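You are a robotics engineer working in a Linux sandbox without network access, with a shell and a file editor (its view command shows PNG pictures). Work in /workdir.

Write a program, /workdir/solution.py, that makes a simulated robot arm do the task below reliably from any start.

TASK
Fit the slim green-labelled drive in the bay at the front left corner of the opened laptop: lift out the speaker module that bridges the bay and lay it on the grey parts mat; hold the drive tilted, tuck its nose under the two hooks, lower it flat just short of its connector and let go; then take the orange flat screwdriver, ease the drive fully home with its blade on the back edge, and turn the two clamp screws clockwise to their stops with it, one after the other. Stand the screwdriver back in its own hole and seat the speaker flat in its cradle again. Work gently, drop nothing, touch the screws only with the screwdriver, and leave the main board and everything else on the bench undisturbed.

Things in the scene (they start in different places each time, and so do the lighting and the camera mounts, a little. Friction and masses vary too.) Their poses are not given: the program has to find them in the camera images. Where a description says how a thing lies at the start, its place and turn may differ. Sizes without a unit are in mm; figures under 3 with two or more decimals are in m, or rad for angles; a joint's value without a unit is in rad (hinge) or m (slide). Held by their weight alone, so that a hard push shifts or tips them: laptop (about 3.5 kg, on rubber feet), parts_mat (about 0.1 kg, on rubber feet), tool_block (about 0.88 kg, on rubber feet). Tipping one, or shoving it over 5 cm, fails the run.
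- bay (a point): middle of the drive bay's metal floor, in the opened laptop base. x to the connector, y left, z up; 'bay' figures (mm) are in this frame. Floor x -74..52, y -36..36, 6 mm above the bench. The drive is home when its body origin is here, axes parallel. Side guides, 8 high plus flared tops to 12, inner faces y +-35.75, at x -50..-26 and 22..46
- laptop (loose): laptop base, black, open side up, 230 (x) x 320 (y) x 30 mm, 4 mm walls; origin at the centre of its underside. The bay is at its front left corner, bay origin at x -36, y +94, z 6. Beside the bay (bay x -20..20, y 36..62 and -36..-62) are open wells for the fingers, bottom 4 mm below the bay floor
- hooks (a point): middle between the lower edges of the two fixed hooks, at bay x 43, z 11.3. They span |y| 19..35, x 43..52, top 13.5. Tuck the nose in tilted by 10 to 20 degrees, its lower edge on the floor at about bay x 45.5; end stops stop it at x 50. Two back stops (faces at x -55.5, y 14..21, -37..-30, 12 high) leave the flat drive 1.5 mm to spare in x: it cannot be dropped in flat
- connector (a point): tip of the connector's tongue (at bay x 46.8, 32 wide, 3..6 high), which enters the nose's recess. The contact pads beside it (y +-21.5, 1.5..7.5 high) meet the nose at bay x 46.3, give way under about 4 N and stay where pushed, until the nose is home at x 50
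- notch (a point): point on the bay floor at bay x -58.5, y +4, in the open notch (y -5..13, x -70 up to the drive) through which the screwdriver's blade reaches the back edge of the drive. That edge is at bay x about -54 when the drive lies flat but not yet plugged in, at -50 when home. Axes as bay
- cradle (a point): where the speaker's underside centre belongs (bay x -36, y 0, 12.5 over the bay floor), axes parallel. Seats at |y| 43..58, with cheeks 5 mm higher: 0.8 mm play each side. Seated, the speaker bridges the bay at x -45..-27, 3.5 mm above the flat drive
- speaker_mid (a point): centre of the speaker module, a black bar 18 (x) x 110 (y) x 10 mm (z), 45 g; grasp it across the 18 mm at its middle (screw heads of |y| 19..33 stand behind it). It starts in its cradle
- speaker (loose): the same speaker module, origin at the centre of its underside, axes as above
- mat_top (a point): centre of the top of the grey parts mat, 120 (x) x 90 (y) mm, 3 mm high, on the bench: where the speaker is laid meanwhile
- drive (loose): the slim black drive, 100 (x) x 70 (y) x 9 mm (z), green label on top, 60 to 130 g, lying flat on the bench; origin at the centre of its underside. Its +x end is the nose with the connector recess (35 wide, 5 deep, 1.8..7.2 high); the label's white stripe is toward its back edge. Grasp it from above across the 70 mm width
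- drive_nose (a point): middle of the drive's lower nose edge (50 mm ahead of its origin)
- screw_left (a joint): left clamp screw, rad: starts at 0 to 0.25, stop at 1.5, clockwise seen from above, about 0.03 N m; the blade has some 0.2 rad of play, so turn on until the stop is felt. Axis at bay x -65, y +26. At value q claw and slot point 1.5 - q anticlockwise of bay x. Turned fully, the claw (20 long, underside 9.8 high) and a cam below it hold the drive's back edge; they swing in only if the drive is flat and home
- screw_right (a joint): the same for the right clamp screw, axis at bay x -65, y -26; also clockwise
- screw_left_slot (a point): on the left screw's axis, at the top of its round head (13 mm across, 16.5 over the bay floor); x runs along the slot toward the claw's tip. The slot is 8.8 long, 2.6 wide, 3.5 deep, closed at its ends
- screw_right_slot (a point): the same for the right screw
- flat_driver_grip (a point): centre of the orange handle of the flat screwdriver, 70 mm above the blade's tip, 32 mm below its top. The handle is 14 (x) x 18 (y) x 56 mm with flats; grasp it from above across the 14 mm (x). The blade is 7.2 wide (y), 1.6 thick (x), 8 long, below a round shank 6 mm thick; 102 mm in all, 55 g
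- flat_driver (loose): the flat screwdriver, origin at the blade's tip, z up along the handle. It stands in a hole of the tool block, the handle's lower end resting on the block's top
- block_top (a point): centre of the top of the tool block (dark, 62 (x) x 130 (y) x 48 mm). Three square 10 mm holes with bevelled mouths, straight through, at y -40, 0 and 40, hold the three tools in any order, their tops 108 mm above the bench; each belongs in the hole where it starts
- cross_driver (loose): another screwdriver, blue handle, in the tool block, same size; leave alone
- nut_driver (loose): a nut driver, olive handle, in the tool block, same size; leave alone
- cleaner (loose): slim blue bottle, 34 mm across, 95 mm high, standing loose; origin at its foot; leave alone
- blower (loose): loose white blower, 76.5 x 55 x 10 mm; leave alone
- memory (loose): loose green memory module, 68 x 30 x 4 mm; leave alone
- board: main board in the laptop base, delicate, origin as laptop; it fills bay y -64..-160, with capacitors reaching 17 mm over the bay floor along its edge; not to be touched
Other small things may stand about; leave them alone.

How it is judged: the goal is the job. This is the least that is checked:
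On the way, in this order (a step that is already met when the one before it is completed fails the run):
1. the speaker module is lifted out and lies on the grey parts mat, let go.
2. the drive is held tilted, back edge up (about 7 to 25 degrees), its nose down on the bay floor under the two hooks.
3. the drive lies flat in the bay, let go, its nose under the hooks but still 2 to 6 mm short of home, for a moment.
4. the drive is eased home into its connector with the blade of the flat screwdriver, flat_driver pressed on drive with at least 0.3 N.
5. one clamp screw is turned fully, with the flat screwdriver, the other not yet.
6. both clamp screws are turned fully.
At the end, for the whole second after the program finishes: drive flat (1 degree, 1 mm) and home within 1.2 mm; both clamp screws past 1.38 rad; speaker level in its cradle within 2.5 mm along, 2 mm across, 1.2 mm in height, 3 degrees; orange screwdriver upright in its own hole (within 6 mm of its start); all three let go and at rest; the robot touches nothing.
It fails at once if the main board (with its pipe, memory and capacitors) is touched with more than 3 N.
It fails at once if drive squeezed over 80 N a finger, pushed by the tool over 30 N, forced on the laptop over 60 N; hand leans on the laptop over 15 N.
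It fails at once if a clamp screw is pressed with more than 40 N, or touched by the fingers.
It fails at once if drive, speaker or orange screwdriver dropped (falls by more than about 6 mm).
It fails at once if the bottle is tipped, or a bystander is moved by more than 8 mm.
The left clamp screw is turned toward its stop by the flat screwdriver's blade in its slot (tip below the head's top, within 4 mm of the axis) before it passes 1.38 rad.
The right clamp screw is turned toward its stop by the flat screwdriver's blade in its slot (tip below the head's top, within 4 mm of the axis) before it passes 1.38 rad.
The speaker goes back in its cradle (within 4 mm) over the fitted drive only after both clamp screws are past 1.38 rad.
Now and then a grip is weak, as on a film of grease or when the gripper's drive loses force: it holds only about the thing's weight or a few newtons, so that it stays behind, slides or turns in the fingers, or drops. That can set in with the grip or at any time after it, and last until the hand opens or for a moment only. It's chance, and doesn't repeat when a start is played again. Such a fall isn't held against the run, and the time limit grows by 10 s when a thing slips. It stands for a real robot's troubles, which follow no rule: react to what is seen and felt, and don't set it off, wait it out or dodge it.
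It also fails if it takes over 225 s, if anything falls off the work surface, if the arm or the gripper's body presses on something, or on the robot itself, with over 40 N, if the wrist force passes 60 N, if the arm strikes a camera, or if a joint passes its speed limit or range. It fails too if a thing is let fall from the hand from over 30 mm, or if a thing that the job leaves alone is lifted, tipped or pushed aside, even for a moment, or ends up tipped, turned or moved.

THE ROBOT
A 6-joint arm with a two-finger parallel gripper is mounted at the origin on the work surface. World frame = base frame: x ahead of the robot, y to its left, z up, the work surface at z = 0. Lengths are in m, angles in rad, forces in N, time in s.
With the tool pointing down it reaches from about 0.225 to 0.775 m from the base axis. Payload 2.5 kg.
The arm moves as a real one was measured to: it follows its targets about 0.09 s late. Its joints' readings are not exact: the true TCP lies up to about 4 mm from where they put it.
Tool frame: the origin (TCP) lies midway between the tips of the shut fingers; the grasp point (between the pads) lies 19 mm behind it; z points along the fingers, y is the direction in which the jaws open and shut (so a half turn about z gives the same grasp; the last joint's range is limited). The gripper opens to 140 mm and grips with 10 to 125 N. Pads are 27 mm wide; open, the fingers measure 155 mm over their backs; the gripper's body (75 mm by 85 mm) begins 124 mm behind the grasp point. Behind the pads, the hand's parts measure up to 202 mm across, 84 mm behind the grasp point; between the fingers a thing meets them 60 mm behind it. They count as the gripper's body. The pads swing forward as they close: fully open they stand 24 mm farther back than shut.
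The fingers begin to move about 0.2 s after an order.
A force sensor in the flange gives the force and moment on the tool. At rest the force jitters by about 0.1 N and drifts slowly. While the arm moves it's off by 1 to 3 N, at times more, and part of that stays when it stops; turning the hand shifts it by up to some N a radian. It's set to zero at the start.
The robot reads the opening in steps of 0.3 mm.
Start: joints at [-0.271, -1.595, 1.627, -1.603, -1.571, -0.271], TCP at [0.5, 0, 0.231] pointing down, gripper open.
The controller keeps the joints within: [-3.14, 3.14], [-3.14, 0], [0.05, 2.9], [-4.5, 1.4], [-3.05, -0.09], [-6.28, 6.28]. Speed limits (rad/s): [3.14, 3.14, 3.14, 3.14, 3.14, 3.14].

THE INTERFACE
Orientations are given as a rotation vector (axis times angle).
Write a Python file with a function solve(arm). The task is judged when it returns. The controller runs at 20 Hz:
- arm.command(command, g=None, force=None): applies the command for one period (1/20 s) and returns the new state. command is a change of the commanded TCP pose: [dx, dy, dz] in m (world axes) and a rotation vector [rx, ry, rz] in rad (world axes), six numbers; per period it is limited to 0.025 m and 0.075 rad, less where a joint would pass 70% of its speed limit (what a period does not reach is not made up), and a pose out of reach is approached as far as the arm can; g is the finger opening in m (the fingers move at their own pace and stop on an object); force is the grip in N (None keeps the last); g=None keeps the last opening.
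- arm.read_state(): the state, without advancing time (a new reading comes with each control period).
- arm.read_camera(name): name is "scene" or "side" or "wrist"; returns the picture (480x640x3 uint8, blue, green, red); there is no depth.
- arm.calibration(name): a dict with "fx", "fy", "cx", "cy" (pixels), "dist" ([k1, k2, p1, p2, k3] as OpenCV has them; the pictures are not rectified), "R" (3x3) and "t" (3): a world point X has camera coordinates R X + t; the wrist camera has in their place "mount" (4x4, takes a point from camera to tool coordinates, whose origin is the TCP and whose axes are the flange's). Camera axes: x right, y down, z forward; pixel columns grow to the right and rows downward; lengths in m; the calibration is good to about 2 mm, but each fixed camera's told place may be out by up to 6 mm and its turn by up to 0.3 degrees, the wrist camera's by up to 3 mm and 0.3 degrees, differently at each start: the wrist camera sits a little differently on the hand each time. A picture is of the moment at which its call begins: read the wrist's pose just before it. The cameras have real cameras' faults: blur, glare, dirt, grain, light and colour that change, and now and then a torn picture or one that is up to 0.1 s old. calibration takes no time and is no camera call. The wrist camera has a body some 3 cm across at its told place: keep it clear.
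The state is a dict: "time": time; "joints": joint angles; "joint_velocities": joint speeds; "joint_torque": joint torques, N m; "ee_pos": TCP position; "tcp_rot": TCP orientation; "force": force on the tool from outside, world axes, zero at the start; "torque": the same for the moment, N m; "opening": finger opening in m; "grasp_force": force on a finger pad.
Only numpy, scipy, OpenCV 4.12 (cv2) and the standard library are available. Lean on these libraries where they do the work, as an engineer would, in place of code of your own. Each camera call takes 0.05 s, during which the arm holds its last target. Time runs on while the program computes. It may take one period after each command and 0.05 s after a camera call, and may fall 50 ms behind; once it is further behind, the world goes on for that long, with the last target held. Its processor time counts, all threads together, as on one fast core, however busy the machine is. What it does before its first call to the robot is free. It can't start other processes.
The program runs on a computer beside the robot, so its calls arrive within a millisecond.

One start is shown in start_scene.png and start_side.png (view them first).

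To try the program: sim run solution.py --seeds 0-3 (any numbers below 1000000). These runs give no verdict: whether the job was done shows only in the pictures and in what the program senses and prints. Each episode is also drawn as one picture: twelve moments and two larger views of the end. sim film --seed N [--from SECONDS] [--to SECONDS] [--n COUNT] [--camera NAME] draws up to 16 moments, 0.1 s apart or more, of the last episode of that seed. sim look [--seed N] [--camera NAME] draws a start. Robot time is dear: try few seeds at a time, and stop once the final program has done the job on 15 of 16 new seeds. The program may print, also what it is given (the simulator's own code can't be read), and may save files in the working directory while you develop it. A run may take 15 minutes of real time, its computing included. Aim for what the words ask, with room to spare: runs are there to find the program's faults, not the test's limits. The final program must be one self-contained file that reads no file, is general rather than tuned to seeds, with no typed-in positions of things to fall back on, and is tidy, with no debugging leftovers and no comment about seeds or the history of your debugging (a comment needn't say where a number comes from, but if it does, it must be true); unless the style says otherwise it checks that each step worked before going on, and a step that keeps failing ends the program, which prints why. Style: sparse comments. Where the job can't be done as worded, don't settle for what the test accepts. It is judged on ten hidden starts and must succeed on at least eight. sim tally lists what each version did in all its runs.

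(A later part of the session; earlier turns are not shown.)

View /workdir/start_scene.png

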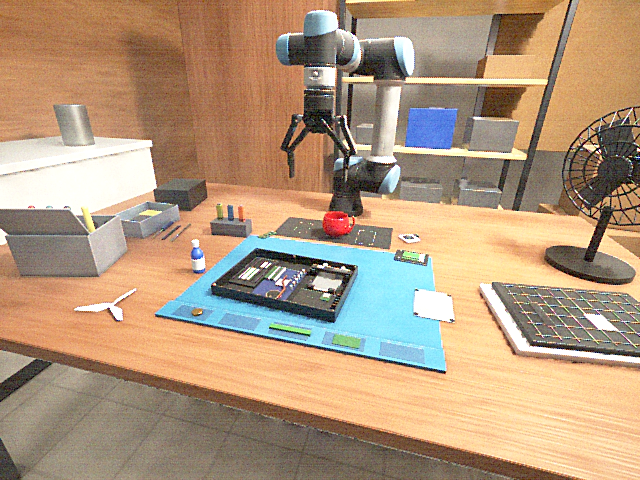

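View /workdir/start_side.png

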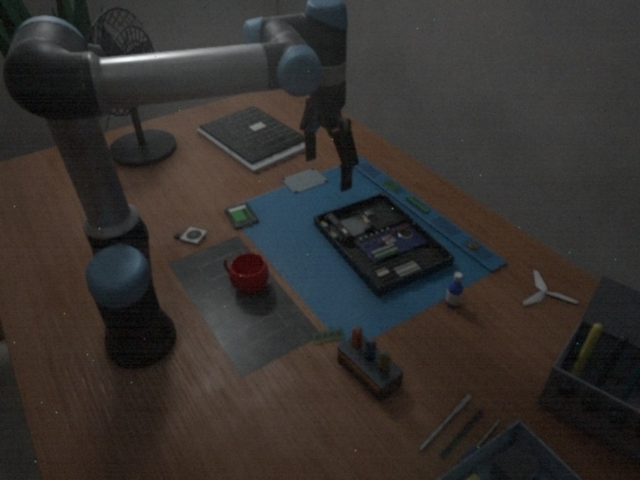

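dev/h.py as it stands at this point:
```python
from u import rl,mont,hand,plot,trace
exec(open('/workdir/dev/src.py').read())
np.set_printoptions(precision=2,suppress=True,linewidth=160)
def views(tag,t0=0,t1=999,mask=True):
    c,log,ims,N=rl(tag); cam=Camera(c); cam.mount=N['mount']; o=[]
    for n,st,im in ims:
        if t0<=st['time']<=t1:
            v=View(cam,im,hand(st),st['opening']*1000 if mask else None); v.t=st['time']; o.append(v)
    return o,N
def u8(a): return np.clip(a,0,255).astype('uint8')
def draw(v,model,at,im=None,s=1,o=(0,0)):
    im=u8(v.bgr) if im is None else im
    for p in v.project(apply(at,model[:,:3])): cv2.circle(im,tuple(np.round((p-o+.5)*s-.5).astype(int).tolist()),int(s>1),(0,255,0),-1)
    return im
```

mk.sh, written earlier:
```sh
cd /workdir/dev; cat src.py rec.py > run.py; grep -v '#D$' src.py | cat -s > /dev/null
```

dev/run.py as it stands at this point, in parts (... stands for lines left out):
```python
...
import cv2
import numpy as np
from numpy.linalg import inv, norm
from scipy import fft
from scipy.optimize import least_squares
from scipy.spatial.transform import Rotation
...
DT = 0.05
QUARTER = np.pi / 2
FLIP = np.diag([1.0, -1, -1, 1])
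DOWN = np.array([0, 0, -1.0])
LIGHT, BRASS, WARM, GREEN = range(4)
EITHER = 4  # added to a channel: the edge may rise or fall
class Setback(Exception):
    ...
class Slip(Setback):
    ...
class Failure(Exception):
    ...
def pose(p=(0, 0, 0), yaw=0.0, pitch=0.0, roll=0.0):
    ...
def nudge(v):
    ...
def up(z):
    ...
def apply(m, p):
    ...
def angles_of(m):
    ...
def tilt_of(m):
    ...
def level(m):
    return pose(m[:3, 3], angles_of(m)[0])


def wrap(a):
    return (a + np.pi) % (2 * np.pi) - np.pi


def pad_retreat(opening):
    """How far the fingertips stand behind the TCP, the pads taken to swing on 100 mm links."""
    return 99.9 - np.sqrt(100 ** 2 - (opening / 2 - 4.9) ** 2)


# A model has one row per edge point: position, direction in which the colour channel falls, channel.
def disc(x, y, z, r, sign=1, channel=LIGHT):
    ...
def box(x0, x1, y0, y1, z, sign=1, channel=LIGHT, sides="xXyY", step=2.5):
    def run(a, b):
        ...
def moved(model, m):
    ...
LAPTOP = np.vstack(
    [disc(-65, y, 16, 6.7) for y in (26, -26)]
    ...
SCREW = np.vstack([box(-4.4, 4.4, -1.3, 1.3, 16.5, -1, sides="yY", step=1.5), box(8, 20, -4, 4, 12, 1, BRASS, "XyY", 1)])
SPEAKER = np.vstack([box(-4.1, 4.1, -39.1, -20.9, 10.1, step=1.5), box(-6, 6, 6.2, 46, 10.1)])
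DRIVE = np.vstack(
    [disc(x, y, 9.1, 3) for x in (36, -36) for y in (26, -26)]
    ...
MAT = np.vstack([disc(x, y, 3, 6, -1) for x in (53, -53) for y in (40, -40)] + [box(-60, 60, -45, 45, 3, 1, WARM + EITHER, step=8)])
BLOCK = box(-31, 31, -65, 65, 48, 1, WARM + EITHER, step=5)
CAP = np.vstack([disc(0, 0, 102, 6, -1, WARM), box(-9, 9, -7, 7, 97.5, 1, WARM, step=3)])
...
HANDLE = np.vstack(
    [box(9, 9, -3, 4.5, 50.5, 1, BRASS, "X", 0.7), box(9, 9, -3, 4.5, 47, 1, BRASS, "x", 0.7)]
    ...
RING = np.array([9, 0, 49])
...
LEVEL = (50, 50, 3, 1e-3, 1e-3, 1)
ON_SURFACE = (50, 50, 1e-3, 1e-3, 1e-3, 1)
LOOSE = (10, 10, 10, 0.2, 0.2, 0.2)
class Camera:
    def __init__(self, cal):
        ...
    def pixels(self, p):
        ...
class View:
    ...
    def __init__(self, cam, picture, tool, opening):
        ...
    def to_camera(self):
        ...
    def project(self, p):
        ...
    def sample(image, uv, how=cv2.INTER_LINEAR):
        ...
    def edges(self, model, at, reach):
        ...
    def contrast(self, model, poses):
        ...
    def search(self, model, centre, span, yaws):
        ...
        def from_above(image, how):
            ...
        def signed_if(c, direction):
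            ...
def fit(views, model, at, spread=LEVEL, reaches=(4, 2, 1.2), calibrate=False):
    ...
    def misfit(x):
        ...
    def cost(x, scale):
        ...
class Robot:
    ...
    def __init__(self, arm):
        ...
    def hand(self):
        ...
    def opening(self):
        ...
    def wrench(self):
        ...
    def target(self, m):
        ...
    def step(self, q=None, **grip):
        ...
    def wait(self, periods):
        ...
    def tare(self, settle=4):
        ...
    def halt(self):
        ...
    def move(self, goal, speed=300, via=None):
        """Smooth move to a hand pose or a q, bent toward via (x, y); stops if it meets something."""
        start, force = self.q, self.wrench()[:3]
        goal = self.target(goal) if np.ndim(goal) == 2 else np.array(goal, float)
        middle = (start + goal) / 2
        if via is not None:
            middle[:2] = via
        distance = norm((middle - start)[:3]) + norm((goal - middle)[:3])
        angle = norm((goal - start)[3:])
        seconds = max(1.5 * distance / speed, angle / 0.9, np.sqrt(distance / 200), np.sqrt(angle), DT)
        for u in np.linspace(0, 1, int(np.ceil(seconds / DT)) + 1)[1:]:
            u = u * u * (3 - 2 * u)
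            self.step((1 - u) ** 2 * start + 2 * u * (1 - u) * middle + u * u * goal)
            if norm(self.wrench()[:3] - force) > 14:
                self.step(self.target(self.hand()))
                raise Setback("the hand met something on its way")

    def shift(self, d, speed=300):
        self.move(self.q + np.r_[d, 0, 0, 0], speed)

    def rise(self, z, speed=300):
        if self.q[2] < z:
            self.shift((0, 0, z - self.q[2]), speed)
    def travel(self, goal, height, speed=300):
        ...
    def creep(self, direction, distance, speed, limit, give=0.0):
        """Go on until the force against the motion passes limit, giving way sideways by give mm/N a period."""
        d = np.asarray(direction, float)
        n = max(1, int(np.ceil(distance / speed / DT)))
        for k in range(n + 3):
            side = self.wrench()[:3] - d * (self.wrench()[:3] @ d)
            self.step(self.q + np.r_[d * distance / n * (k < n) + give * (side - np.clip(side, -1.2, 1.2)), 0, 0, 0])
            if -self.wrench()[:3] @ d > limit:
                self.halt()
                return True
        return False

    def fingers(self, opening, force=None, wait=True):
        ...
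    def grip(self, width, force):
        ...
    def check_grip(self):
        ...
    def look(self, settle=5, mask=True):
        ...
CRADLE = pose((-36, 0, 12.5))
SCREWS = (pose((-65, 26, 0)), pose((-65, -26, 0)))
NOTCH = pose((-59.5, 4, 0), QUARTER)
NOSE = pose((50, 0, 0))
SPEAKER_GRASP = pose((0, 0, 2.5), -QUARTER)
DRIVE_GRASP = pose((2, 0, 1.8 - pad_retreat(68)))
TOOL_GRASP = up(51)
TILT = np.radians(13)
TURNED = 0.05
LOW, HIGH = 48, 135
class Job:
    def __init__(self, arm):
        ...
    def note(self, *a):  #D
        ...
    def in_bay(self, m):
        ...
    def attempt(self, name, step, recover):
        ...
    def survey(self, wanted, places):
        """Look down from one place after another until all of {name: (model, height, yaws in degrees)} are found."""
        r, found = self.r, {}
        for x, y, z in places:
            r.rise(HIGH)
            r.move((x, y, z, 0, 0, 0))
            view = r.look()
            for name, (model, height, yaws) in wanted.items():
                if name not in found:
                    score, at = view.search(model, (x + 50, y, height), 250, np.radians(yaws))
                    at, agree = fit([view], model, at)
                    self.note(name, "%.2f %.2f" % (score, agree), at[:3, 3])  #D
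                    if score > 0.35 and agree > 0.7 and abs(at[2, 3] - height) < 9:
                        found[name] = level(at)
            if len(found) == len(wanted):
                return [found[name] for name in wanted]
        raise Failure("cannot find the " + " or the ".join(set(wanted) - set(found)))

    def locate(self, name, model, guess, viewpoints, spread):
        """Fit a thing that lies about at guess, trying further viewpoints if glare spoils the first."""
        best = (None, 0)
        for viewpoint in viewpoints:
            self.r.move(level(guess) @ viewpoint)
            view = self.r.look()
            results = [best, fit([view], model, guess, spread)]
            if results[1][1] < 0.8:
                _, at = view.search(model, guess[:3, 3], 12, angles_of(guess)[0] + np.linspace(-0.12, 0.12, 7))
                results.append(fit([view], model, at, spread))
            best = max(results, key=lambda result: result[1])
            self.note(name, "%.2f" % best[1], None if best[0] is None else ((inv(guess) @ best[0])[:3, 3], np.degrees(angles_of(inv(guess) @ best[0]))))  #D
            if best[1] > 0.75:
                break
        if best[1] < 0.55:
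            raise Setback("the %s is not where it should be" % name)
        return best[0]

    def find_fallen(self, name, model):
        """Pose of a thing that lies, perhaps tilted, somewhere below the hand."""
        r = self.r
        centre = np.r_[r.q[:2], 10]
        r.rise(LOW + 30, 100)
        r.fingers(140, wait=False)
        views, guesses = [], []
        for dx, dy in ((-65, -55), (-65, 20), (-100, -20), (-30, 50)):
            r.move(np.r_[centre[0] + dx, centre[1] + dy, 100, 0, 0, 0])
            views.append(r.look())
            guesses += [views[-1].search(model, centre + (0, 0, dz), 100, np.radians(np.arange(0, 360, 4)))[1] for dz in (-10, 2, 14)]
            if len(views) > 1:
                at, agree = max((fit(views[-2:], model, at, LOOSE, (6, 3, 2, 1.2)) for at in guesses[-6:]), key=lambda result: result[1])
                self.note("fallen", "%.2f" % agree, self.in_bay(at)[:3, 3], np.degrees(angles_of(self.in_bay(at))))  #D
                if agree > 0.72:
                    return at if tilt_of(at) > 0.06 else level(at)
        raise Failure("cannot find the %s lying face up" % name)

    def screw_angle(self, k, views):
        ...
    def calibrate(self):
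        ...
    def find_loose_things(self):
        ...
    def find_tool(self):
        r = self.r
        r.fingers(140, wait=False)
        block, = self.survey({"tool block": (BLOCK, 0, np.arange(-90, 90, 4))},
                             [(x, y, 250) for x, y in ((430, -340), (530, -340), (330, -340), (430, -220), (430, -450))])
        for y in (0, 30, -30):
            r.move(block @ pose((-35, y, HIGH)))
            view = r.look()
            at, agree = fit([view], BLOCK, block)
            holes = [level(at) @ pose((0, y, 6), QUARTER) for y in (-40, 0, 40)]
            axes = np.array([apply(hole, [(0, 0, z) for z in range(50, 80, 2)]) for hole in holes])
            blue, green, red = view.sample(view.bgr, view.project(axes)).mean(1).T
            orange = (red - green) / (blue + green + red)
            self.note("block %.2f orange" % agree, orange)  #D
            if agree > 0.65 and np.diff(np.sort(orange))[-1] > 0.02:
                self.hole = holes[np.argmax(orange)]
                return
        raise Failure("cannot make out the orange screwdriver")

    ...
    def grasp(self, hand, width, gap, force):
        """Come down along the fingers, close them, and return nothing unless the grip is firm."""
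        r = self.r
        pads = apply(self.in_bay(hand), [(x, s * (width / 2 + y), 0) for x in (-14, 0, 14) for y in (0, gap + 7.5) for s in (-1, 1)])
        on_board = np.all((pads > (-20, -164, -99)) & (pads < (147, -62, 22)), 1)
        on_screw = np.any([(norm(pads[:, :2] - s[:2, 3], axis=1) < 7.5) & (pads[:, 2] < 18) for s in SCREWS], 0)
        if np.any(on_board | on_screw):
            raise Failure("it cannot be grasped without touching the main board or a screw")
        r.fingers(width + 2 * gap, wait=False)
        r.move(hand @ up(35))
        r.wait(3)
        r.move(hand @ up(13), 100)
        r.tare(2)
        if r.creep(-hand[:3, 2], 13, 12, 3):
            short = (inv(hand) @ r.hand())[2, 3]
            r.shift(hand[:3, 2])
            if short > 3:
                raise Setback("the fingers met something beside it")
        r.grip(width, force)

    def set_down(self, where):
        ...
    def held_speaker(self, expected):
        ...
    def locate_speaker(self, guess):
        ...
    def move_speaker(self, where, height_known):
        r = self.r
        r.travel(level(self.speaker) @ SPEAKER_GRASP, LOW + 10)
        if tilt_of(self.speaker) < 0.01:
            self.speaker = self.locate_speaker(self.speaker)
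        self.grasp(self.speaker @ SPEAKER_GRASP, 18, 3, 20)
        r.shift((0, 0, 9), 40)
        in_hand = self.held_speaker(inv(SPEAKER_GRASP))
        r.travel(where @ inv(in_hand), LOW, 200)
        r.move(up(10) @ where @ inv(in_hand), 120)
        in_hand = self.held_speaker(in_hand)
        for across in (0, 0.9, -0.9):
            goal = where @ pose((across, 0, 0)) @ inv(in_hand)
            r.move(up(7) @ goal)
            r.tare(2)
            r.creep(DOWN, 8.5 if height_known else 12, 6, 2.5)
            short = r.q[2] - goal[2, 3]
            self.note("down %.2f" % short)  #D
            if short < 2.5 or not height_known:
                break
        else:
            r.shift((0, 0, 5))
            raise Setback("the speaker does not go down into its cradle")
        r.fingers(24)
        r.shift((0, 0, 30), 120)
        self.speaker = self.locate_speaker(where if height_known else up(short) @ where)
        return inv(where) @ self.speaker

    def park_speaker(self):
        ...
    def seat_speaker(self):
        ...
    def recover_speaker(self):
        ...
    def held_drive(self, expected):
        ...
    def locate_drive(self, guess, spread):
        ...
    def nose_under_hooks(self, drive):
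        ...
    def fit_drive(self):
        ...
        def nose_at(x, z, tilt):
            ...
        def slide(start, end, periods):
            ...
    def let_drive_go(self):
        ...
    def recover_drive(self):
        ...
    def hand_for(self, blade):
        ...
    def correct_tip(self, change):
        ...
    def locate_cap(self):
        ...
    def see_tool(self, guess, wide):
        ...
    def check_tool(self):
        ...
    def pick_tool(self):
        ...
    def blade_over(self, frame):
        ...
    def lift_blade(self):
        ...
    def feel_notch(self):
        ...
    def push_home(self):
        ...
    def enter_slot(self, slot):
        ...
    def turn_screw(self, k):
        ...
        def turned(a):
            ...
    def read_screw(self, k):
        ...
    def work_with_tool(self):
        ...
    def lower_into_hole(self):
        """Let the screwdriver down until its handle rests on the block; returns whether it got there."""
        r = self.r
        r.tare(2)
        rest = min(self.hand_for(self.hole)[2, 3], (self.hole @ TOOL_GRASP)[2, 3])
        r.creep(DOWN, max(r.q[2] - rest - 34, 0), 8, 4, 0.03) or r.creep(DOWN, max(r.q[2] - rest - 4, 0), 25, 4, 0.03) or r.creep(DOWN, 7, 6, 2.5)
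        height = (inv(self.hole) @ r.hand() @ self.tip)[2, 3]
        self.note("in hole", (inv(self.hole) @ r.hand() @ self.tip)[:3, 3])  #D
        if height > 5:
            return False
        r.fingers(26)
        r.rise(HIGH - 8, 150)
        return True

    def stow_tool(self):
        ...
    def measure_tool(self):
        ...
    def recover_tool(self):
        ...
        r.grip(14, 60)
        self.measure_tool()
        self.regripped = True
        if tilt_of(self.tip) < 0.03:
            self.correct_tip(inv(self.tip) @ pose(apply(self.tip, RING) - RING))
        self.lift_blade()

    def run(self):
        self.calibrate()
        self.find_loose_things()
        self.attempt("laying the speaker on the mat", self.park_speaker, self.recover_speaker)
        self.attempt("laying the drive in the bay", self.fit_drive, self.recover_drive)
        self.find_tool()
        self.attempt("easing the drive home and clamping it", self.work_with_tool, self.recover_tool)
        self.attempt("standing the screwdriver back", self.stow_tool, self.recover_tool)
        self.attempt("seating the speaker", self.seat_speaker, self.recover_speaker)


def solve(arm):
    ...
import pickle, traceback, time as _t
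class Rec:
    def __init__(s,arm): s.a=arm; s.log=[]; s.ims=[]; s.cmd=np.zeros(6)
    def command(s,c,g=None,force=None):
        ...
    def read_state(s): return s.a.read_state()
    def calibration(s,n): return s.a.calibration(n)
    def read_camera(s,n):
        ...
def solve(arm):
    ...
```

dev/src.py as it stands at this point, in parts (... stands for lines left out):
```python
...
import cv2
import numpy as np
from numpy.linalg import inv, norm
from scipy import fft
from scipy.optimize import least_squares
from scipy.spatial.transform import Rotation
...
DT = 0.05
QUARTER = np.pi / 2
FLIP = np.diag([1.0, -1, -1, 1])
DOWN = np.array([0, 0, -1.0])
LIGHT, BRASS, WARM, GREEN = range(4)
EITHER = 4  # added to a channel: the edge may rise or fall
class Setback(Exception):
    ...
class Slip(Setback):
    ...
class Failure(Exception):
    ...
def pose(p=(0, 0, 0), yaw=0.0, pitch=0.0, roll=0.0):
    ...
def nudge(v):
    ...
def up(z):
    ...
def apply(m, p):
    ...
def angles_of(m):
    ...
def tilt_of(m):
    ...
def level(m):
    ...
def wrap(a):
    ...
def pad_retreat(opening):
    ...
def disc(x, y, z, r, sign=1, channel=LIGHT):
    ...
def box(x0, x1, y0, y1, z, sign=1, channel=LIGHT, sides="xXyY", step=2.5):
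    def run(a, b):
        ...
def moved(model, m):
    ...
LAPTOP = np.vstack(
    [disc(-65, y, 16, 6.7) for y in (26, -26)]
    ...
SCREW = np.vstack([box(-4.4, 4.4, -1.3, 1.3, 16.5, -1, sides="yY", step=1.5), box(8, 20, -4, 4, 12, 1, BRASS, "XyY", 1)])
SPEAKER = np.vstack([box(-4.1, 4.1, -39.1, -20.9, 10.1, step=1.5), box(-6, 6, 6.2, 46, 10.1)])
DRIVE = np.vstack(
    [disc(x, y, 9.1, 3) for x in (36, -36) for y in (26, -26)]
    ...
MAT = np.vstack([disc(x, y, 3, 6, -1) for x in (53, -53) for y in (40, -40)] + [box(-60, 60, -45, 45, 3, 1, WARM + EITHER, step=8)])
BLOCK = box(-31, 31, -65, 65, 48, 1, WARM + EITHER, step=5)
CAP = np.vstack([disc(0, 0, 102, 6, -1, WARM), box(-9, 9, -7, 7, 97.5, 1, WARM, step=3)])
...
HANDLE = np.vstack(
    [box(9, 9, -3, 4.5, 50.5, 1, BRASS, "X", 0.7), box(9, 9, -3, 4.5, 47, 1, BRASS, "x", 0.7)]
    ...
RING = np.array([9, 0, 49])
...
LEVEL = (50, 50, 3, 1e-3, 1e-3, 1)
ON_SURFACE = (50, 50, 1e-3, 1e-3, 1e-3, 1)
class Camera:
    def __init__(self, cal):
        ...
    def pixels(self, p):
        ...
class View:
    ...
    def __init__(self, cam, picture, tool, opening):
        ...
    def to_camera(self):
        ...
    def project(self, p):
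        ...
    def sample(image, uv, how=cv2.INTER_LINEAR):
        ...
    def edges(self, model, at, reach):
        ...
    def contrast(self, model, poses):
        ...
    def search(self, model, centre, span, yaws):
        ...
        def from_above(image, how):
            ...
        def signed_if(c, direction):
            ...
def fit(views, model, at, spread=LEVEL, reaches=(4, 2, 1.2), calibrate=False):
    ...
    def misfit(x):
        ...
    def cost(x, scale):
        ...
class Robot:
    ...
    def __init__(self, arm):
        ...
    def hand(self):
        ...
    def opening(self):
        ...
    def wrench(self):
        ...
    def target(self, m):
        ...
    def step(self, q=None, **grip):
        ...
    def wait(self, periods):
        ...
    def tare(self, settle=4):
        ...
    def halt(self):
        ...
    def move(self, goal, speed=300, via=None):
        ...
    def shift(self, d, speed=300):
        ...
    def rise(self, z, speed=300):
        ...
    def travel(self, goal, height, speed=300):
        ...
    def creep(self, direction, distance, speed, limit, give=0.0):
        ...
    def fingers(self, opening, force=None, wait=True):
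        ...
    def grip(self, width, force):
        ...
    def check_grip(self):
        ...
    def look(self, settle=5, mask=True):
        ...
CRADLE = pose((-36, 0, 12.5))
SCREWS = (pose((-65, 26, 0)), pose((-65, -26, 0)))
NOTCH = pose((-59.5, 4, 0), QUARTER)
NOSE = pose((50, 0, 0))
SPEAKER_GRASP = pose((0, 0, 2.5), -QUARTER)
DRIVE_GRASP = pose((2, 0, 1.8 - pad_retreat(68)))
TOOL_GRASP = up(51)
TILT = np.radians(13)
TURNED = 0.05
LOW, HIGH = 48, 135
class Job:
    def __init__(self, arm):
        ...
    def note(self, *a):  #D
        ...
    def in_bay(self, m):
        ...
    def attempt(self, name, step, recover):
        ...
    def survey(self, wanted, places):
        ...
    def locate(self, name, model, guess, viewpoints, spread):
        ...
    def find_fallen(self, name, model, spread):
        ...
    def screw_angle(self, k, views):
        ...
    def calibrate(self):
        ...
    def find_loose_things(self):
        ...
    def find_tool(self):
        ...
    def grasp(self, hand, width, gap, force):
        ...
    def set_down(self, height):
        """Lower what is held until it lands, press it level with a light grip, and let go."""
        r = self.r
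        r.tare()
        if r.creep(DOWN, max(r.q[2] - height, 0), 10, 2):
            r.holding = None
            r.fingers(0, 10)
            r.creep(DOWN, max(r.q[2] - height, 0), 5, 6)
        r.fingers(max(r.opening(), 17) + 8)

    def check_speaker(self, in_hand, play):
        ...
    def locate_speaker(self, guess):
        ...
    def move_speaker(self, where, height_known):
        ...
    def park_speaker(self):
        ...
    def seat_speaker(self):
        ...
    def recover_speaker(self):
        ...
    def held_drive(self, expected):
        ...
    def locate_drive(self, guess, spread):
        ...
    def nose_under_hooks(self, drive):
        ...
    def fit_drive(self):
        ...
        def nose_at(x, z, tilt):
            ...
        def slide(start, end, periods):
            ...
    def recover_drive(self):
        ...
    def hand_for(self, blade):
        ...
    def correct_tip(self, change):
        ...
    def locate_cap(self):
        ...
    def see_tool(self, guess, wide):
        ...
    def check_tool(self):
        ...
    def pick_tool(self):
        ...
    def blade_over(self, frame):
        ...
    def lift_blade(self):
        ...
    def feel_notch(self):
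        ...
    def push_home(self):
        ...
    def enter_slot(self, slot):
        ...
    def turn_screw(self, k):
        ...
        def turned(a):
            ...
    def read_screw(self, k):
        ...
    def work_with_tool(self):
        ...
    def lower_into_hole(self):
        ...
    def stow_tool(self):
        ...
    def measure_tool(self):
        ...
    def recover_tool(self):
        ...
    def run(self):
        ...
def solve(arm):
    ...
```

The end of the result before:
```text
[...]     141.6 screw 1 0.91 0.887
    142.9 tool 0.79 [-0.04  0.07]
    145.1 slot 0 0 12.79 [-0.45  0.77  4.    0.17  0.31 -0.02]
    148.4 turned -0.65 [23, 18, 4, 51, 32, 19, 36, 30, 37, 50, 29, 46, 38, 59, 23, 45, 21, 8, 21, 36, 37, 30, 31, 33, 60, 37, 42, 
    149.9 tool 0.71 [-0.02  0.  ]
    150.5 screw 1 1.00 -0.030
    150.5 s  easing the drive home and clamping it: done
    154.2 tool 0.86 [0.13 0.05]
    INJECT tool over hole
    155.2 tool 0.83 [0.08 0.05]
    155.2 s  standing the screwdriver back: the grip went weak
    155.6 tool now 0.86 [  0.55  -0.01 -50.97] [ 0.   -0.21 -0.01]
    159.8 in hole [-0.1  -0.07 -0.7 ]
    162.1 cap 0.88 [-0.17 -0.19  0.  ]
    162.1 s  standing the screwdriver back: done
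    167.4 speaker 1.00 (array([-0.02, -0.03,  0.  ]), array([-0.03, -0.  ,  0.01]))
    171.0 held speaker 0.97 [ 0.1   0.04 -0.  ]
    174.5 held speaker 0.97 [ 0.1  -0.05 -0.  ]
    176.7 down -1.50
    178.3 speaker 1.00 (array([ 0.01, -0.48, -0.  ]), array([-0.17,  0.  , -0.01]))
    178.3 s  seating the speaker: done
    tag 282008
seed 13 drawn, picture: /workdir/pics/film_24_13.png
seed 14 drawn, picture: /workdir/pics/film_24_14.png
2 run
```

```bash
cd /workdir/dev; python3 - <<'E'
from h import *
c,log,ims,N=rl('136133'); plot(log)
V,N=views('136133',163,166); o=[]
at0=N['bay']@CRADLE
for v in V:
    for re in((4,2,1.2),(1.5,1.2)):
        at,q=fit([v],SPEAKER,at0,ON_SURFACE,re); print(q,(inv(at0)@at)[:2,3],np.degrees(angles_of(inv(at0)@at))[0])
    p=v.project(at0[:3,3]).astype(int)-(50,90)
    o.append(draw(v,SPEAKER,at,cv2.resize(u8(v.bgr[p[1]:p[1]+180,p[0]:p[0]+100]),None,fx=5,fy=5,interpolation=2),5,p))
mont(o,2)
for i in range(28):
    cam=Camera(c); v=View(cam,cv2.imread(f'../data/look_wrist_{i}.png'),pose((500,0,231.2))@FLIP,140)
    sc,at=v.search(LAPTOP,(550,0,6),250,np.radians(np.arange(-40,41,2))); at,q=fit([v],LAPTOP,at); print(i,'%.2f %.2f'%(sc,q),at[:3,3],end=' | ' if i%2==0 else '\n')
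E
```

View /workdir/m.png

View /workdir/m2.png

```text
0.631578947368421 [-0.52  0.19] 1.568913150339484
0.6842105263157895 [-0.02  0.2 ] 0.6517502005636897
0.8026315789473685 [0.37 0.41] -0.3485108145790238
1.0 [0.22 0.41] -0.053809361081015965
0 0.57 0.84 [520.09 142.6    9.39] | 1 0.45 0.88 [558.78 204.51   8.13]
2 0.51 0.90 [598.96  45.19   8.02] | 3 0.62 0.92 [530.63  -8.01   9.41]
4 0.61 0.92 [551.48 168.81   5.37] | 5 0.62 0.91 [550.68  52.08   7.02]
6 0.55 0.92 [519.11 -27.95  10.4 ] | 7 0.61 0.91 [501.39  80.8    8.56]
8 0.61 0.92 [554.9   64.24   8.71] | 9 0.53 0.90 [567.33 137.61   8.95]
10 0.60 0.88 [530.17 125.12   6.7 ] | 11 0.58 0.90 [507.14  -1.36   7.88]
12 0.56 0.93 [511.39 200.54   9.65] | 13 0.53 0.90 [544.36 154.3    9.36]
14 0.46 0.87 [593.15   3.97   9.27] | 15 0.54 0.94 [495.34 205.37   9.67]
16 0.59 0.92 [563.26  47.1    9.88] | 17 0.54 0.89 [499.65  70.52   9.94]
18 0.48 0.93 [487.09  70.75   9.76] | 19 0.61 0.93 [527.32 130.03   7.89]
20 0.59 0.90 [517.23  49.35   9.3 ] | 21 0.41 0.85 [597.23 196.3    7.77]
22 0.54 0.85 [507.26 144.07   6.66] | 23 0.56 0.92 [486.6  168.57  10.08]
24 0.59 0.91 [561.33  22.84   7.72] | 25 0.59 0.89 [556.84 143.43   8.65]
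26 0.61 0.93 [539.67  66.47   8.84] | 27 0.60 0.90 [516.06 167.24   5.87]
```

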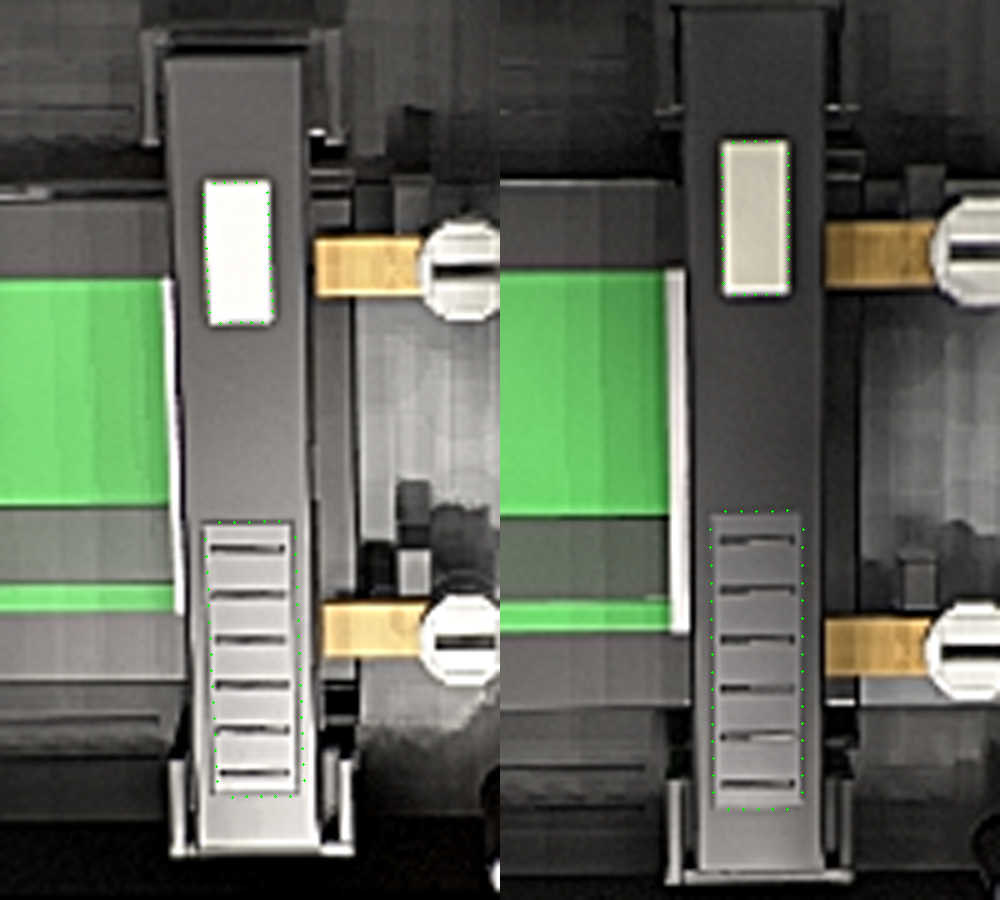

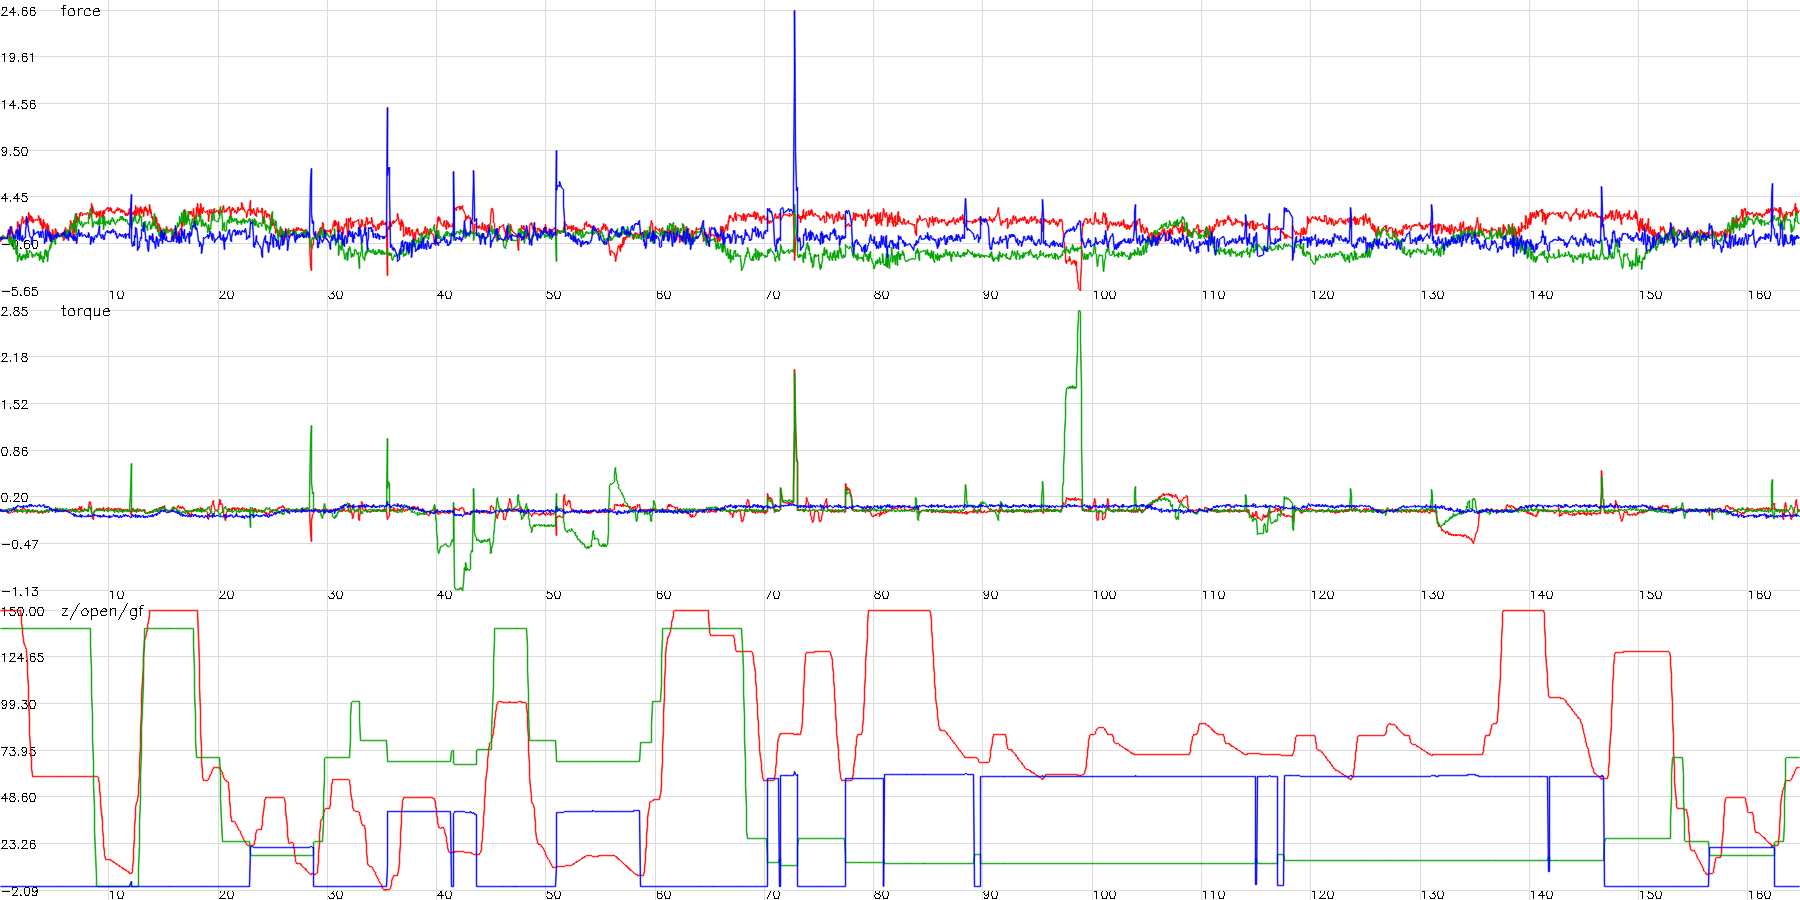

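```bash
cd /workdir/dev; python3 - <<'E'
exec(open('ed.py').read())
between("        rest = min(self.hand_for(self.hole)","        height = (inv(self.hole)",'''        rest = self.hand_for(self.hole)[2, 3]
        for above, speed, limit, give in ((34, 8, 4, 0.03), (5, 22, 4, 0.03), (-4, 6, 2.5, 0)):
            if r.creep(DOWN, r.q[2] - rest - above, speed, limit, give):
                break
''')
R("        d = np.asarray(direction, float)\n        n = max(1, int(np.ceil(distance / speed / DT)))","        d, distance = np.asarray(direction, float), max(distance, 0)\n        n = max(1, int(np.ceil(distance / speed / DT)))")
R("max(r.q[2] - height, 0)","r.q[2] - height")
R("level(at) @ pose((0, y, 6), QUARTER) for y","level(at) @ pose((0, side, 6), -QUARTER) for side")
R("8.5 if height_known","9.5 if height_known")
R('''def pad_retreat(''','''def within_reach(m):
    m = m.copy()
    m[:2, 3] *= min(1, 750 / norm(m[:2, 3]))
    return m


def pad_retreat(''')
R("self.r.move(level(guess) @ viewpoint)","self.r.move(within_reach(level(guess) @ viewpoint))")
R("r.move(np.r_[centre[0] + dx, centre[1] + dy, 100, 0, 0, 0])","r.move(np.r_[within_reach(pose(centre + (dx, dy, 90)))[:3, 3], 0, 0, 0])")
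R('''            results = [best, fit([view], model, guess, spread)]
            if results[1][1] < 0.8:
''','''            results = [best, fit([view], model, guess, spread)]
            if results[1][1] < 0.9:
                results.append(fit([view], model, guess, spread, (1.5, 1.2)))
''')
R("if best[1] > 0.75:","if best[1] > 0.8:")
R("score > 0.35 and","score > 0.3 and")
R('''        for u in np.linspace(0, 1, int(np.ceil(seconds / DT)) + 1)[1:]:''','''        fastest = 0
        for u in np.linspace(0, 1, int(np.ceil(seconds / DT)) + 1)[1:]:''')
R('''                raise Setback("the hand met something on its way")
''','''                raise Setback("the hand met something on its way")
            fastest = max(fastest, np.abs(self.state["joint_velocities"]).max())
        if fastest > 1.9:
            # The controller may have cut the motion short at a joint's speed limit.
            self.wait(8)
            self.q = self.target(self.hand())
            self.move(goal, speed / 2)
''')
R('''        """Come down along the fingers, close them, and return nothing unless the grip is firm."""\n''','')
R('''    def run(self):''','''    def run(self):''')
save()
E
sh mk.sh; cd ..; sim run dev/run.py --seeds 15-18 > o.txt; grep -vE "turned|  tool [01]|^ *[0-9.]+ tool [01]" o.txt | cut -c1-120; grep -E "^ *[0-9.]+ tool [01]" o.txt | awk '{print $3}' | sort | head -3
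```

```text
seed 15: ran (118.87 s, 0.87 s of it while the program computed)
  peaks (forces smoothed over 0.04 s; joint_speed as a share of its limit): {'wrist_N': 9.68, 'joint_speed': 0.47}
  printed:
    0.5 laptop 0.54 0.94 [495.36 205.37   9.68]
    8.1 calibrated 0.89 [497.67 203.48   9.63] [-1.42  4.03 -0.02] [ 2.12 -1.04]
    8.1 screw 0 0.98 1.477
    8.1 screw 1 0.97 1.296
    12.7 floor -2.65
    15.7 drive 0.84 0.97 [419.76 369.25   1.41]
    15.7 parts mat 0.45 0.99 [635.02 336.77   0.02]
    19.3 speaker 1.00 (array([-0.24, -0.06, -0.  ]), array([-0.06,  0.  , -0.01]))
    22.9 held speaker 1.00 [-0.31 -0.13 -0.  ]
    26.0 held speaker 1.00 [-0.16  0.09  0.  ]
    27.7 down 1.00
    29.3 speaker 1.00 (array([ 0.15, -0.08, -0.  ]), array([-0.05, -0.  , -0.01]))
     29.3 s  laying the speaker on the mat: done
    31.7 drive 0.98 (array([-0.19,  0.59, -1.32]), array([ 0.02, -0.01,  0.01]))
    35.3 held drive 0.99 [ 0.26 -0.25  0.04] [-0.23 -0.6   0.03]
    38.0 held drive 0.99 [ 0.36 -0.27  0.2 ] [-0.26 -0.66  0.06]
    38.9 held drive 0.96 [ 0.24 -0.27  0.18] [-0.25 -0.44  0.08]
    41.3 held drive 0.96 [ 0.26 -0.26  0.17] [-0.24 -0.59  0.1 ]
    41.3 nose on floor 0.22
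    42.3 tucked [-0.79 -0.29 -0.32  0.02  0.15 -0.02]
    42.7 held drive 0.96 [ 0.24 -0.26  0.19] [-0.25 -0.49  0.13]
    44.8 flat True [-0.06 -0.04  1.31  0.07  0.39 -0.01]
    46.8 drive 0.95 (array([0.1 , 0.15, 0.21]), array([ 0.11, -0.95,  0.01]))
     46.8 s  laying the drive in the bay: done
    50.8 tool block 0.71 0.86 [ 564.26 -228.28    1.13]
    52.3 block 0.93 orange [-0.05  0.12 -0.02]
    54.6 cap 0.82 [-0.3  -0.26  0.  ]
    57.7 tool ref 0.88 [ -0.1    0.01 -51.  ] [-0.    0.35  0.01]
    66.9 tip 0.78
    70.3 pushed [-49.81   4.06   1.99] [-6.78  1.02  1.55  0.34  2.81 -0.01]
    72.3 drive 0.81 [0.07 0.37 0.  ]
    75.4 slot 0 0 12.83 [-1.26 -0.08  4.32 -0.07  0.45 -0.01]
    81.2 screw 0 0.98 0.029
    85.2 slot 0 0 12.96 [-0.82 -0.89  3.26  0.    0.33  0.01]
    91.0 screw 1 1.00 -0.009
     91.0 s  easing the drive home and clamping it: done
    101.1 in hole [ 0.04  0.03 -0.69]
    103.4 cap 0.93 [0.04 0.23 0.  ]
    103.4 s  standing the screwdriver back: done
    107.0 speaker 0.99 (array([ 0.  , -0.02, -0.  ]), array([ 0.04, -0.  , -0.01]))
    110.6 held speaker 1.00 [-0.38  0.2   0.  ]
    113.8 held speaker 1.00 [ 0.16 -0.12  0.  ]
    115.7 down 0.13
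    117.3 speaker 1.00 (array([ 0.38,  0.02, -0.  ]), array([-0.1 ,  0.  , -0.01]))
    117.3 s  seating the speaker: done
    tag 083835
seed 16: ran (119.46 s, 0.81 s of it while the program computed)
  peaks (forces smoothed over 0.04 s; joint_speed as a share of its limit): {'wrist_N': 11.0, 'joint_speed': 0.49}
  printed:
    0.5 laptop 0.58 0.92 [563.27  47.11   9.87]
    8.2 calibrated 0.91 [565.22  47.05   9.43] [ 0.3   2.43 -0.2 ] [ 2.54 -4.6 ]
    8.2 screw 0 0.99 1.247
    8.2 screw 1 0.95 1.391
    12.7 floor -2.46
    15.7 drive 0.74 0.97 [454.93 249.71   0.13]
    15.7 parts mat 0.48 1.00 [622.49 344.01   0.62]
    19.1 speaker 1.00 (array([-0.06, -0.17, -0.  ]), array([ 0.02, -0.  , -0.  ]))
    22.7 held speaker 1.00 [-0.24 -0.   -0.  ]
    26.1 held speaker 0.97 [-0.08  0.12  0.  ]
    27.9 down 0.41
    29.6 speaker 1.00 (array([ 0.12, -0.13, -0.  ]), array([-0.15, -0.  , -0.  ]))
     29.6 s  laying the speaker on the mat: done
    33.1 drive 0.97 (array([ 0.54, -0.35,  0.02]), array([-0.01, -0.01,  0.01]))
    36.8 held drive 0.99 [0.45 0.13 0.03] [-0.18 -0.46  0.04]
    40.0 held drive 0.92 [0.27 0.05 0.31] [-0.22 -0.49  0.06]
    40.9 held drive 0.93 [0.27 0.09 0.34] [-0.23 -0.61  0.07]
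    43.0 held drive 0.93 [0.28 0.1  0.31] [-0.23 -0.75  0.08]
    43.0 nose on floor 0.95
    44.0 tucked [-0.77  0.06 -0.1   0.02  0.27 -0.01]
    44.5 held drive 0.92 [0.27 0.11 0.3 ] [-0.24 -0.68  0.09]
    46.5 flat True [-0.    0.08  1.26 -0.05  0.4  -0.01]
    48.5 drive 0.90 (array([ 0.11, -0.2 ,  0.38]), array([ 0.28, -1.23, -0.02]))
     48.5 s  laying the drive in the bay: done
    51.8 tool block 0.80 1.00 [ 400.34 -341.87    1.  ]
    53.1 block 0.99 orange [ 0.02 -0.05  0.26]
    55.5 cap 0.85 [-0.29  0.02  0.  ]
    58.6 tool ref 0.81 [ -1.26  -0.01 -50.99] [-0.    0.8  -0.01]
    68.1 tip -0.82
    71.4 pushed [-49.87   4.03   1.92] [-8.38  0.25  2.25 -0.    3.05  0.01]
    73.4 drive 0.98 [-0.04 -0.5  -0.  ]
    76.5 slot 0 0 12.94 [-1.43  0.51  3.54  0.07  0.39 -0.03]
    82.3 screw 0 1.00 0.001
    86.3 slot 0 0 12.94 [-0.68  0.1   3.77  0.03  0.34 -0.02]
    92.3 screw 1 1.00 -0.025
     92.3 s  easing the drive home and clamping it: done
    100.8 in hole [0.11 0.04 0.86]
    103.1 cap 0.85 [0.03 0.02 0.  ]
    103.1 s  standing the screwdriver back: done
    107.3 speaker 1.00 (array([ 0.03, -0.01, -0.  ]), array([-0.  , -0.  , -0.01]))
    110.9 held speaker 0.97 [-0.23  0.15  0.  ]
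    114.4 held speaker 1.00 [ 0.06 -0.14 -0.  ]
    116.3 down 0.13
    117.9 speaker 1.00 (array([ 0.43, -0.08, -0.  ]), array([-0.24, -0.  , -0.01]))
    117.9 s  seating the speaker: done
    tag 302239
seed 17: ran (120.62 s, 0.82 s of it while the program computed)
  peaks (forces smoothed over 0.04 s; joint_speed as a share of its limit): {'wrist_N': 10.39, 'joint_speed': 0.47}
  printed:
    0.5 laptop 0.54 0.89 [499.66  70.52   9.98]
    8.2 calibrated 0.91 [497.95  71.14   9.92] [-2.4   2.5  -0.04] [ 2.85 -3.63]
    8.2 screw 0 1.00 1.440
    8.2 screw 1 1.00 1.407
    12.8 floor -2.89
    15.7 drive 0.76 0.97 [407.58 343.64  -0.89]
    15.7 parts mat 0.81 1.00 [529.09 213.56  -0.5 ]
    19.2 speaker 1.00 (array([-0.1 , -0.15, -0.  ]), array([ 0.1 , -0.  , -0.01]))
    22.8 held speaker 1.00 [-0.25 -0.21  0.  ]
    25.5 held speaker 1.00 [0.04 0.   0.  ]
    27.1 down 1.52
    28.7 speaker 1.00 (array([ 0.4 , -0.02, -0.  ]), array([-0.6 , -0.  , -0.01]))
     28.7 s  laying the speaker on the mat: done
    32.7 drive 0.98 (array([0.22, 0.73, 1.11]), array([-0.05, -0.01,  0.01]))
    36.3 held drive 0.99 [0.58 0.22 0.01] [-0.27 -0.41  0.02]
    39.9 held drive 0.95 [ 0.23  0.26 -0.35] [-0.23 -0.08  0.05]
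    40.8 held drive 0.95 [ 0.14  0.28 -0.48] [-0.25 -0.16  0.07]
    43.4 held drive 0.95 [ 0.13  0.28 -0.49] [-0.23 -0.28  0.09]
    43.4 nose on floor -0.20
    44.4 tucked [-1.79 -0.26  0.73  0.05  0.85  0.01]
    44.8 held drive 0.95 [ 0.11  0.28 -0.51] [-0.24 -0.25  0.11]
    46.9 flat True [ 0.24  0.3   1.45  0.02  0.43 -0.02]
    48.9 drive 0.97 (array([ 0.27, -0.34,  0.09]), array([ 0.12, -0.81, -0.  ]))
     48.9 s  laying the drive in the bay: done
    52.2 tool block 0.63 0.97 [ 384.33 -411.12    0.99]
    53.6 block 0.96 orange [0.01 0.18 0.06]
    56.0 cap 0.90 [-0.67 -0.56  0.  ]
    59.0 tool ref 0.81 [  0.01  -0.01 -51.  ] [-0.    0.07 -0.01]
    69.3 tip -0.24
    72.7 pushed [-49.86   4.07   1.92] [-7.52  0.43  2.16  0.07  2.94  0.01]
    74.7 drive 0.99 [-0.16 -0.78 -0.  ]
    77.7 slot 0 0 12.93 [-0.06 -0.43  3.59  0.07  0.32 -0.01]
    83.8 screw 0 1.00 -0.004
    87.9 slot 0 0 12.94 [-0.65 -0.56  3.56 -0.03  0.33 -0.02]
    93.5 screw 1 1.00 -0.024
     93.5 s  easing the drive home and clamping it: done
    102.9 in hole [0.03 0.08 0.27]
    105.2 cap 0.93 [-0.16 -0.31  0.  ]
    105.2 s  standing the screwdriver back: done
    109.3 speaker 1.00 (array([ 0.02, -0.02, -0.  ]), array([-0.02, -0.  , -0.01]))
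    112.9 held speaker 1.00 [-0.03 -0.05  0.  ]
    115.5 held speaker 1.00 [-0.03  0.02  0.  ]
    117.4 down 0.13
    119.0 speaker 1.00 (array([ 0.28,  0.16, -0.  ]), array([-0.01, -0.  , -0.01]))
    119.0 s  seating the speaker: done
    tag 074846
seed 18: ran (119.38 s, 0.88 s of it while the program computed)
  peaks (forces smoothed over 0.04 s; joint_speed as a share of its limit): {'wrist_N': 8.61, 'joint_speed': 0.48}
  printed:
    0.5 laptop 0.48 0.93 [487.11  70.76   9.77]
    8.1 calibrated 0.91 [488.92  71.69   9.81] [0.87 1.42 0.02] [ 3.98 -3.48]
    8.1 screw 0 0.95 1.430
    8.1 screw 1 0.96 1.437
    12.7 floor -2.75
    15.7 drive 0.77 0.98 [482.21 348.11   1.08]
    15.7 parts mat 0.37 1.00 [661.35 245.81  -0.41]
    19.3 speaker 1.00 (array([-0.17, -0.21, -0.  ]), array([ 0.09, -0.  , -0.  ]))
    22.9 held speaker 0.97 [-0.32 -0.11 -0.  ]
    26.0 held speaker 0.97 [0.04 0.12 0.  ]
    27.7 down 1.47
    29.3 speaker 0.95 (array([ 0.29,  0.02, -0.  ]), array([-0.39, -0.  , -0.  ]))
     29.3 s  laying the speaker on the mat: done
    31.8 drive 0.98 (array([-0.58,  0.75, -0.91]), array([-0.02, -0.01,  0.  ]))
    35.4 held drive 0.96 [ 0.13  0.1  -0.04] [-0.24 -0.74  0.02]
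    38.4 held drive 0.98 [ 0.12  0.14 -0.05] [-0.32 -0.68  0.04]
    39.3 held drive 0.98 [0.09 0.13 0.01] [-0.33 -0.74  0.06]
    41.7 held drive 0.98 [0.08 0.13 0.02] [-0.33 -0.96  0.08]
    41.7 nose on floor 0.40
    42.8 tucked [-2.18  0.57 -0.19  0.02  0.5  -0.02]
    43.2 held drive 0.98 [ 0.05  0.15 -0.01] [-0.35 -0.86  0.11]
    45.2 flat True [ 0.19  0.11  1.38  0.04  0.36 -0.01]
    47.3 drive 0.97 (array([ 0.29, -0.21,  0.36]), array([ 0.2 , -1.16,  0.  ]))
     47.3 s  laying the drive in the bay: done
    50.6 tool block 0.75 1.00 [ 505.74 -364.8     0.78]
    51.9 block 0.97 orange [ 0.01 -0.    0.24]
    54.3 cap 0.85 [-0.57 -1.    0.  ]
    57.4 tool ref 0.98 [ -0.23  -0.   -51.  ] [-0.    0.01 -0.  ]
    67.5 tip -0.47
    70.9 pushed [-49.83   4.05   1.92] [-7.97  1.08  1.71  0.28  2.85 -0.01]
    72.9 drive 0.97 [-0.07 -0.5  -0.  ]
    76.0 slot 0 0 12.81 [-1.06  0.59  4.22  0.03  0.28 -0.01]
    81.9 screw 0 1.00 0.010
    86.0 slot 0 0 12.93 [-0.29  0.52  3.45  0.05  0.24 -0.01]
    92.0 screw 1 1.00 -0.022
     92.0 s  easing the drive home and clamping it: done
    101.5 in hole [0.01 0.05 0.53]
    103.8 cap 0.78 [-0.12 -0.44  0.  ]
    103.8 s  standing the screwdriver back: done
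    107.6 speaker 0.96 (array([ 0.01, -0.  , -0.  ]), array([ 0.02, -0.  , -0.  ]))
    111.2 held speaker 0.94 [-0.15 -0.02 -0.  ]
    114.3 held speaker 0.94 [-0.04 -0.1  -0.  ]
    116.2 down 0.17
    117.8 speaker 1.00 (array([ 0.38,  0.14, -0.  ]), array([-0.24, -0.  , -0.01]))
    117.8 s  seating the speaker: done
    tag 306304
seed 15 drawn, picture: /workdir/pics/film_28_15.png
seed 16 drawn, picture: /workdir/pics/film_28_16.png
seed 17 drawn, picture: /workdir/pics/film_28_17.png
seed 18 drawn, picture: /workdir/pics/film_28_18.png
4 run
0.79
0.79
0.81
```

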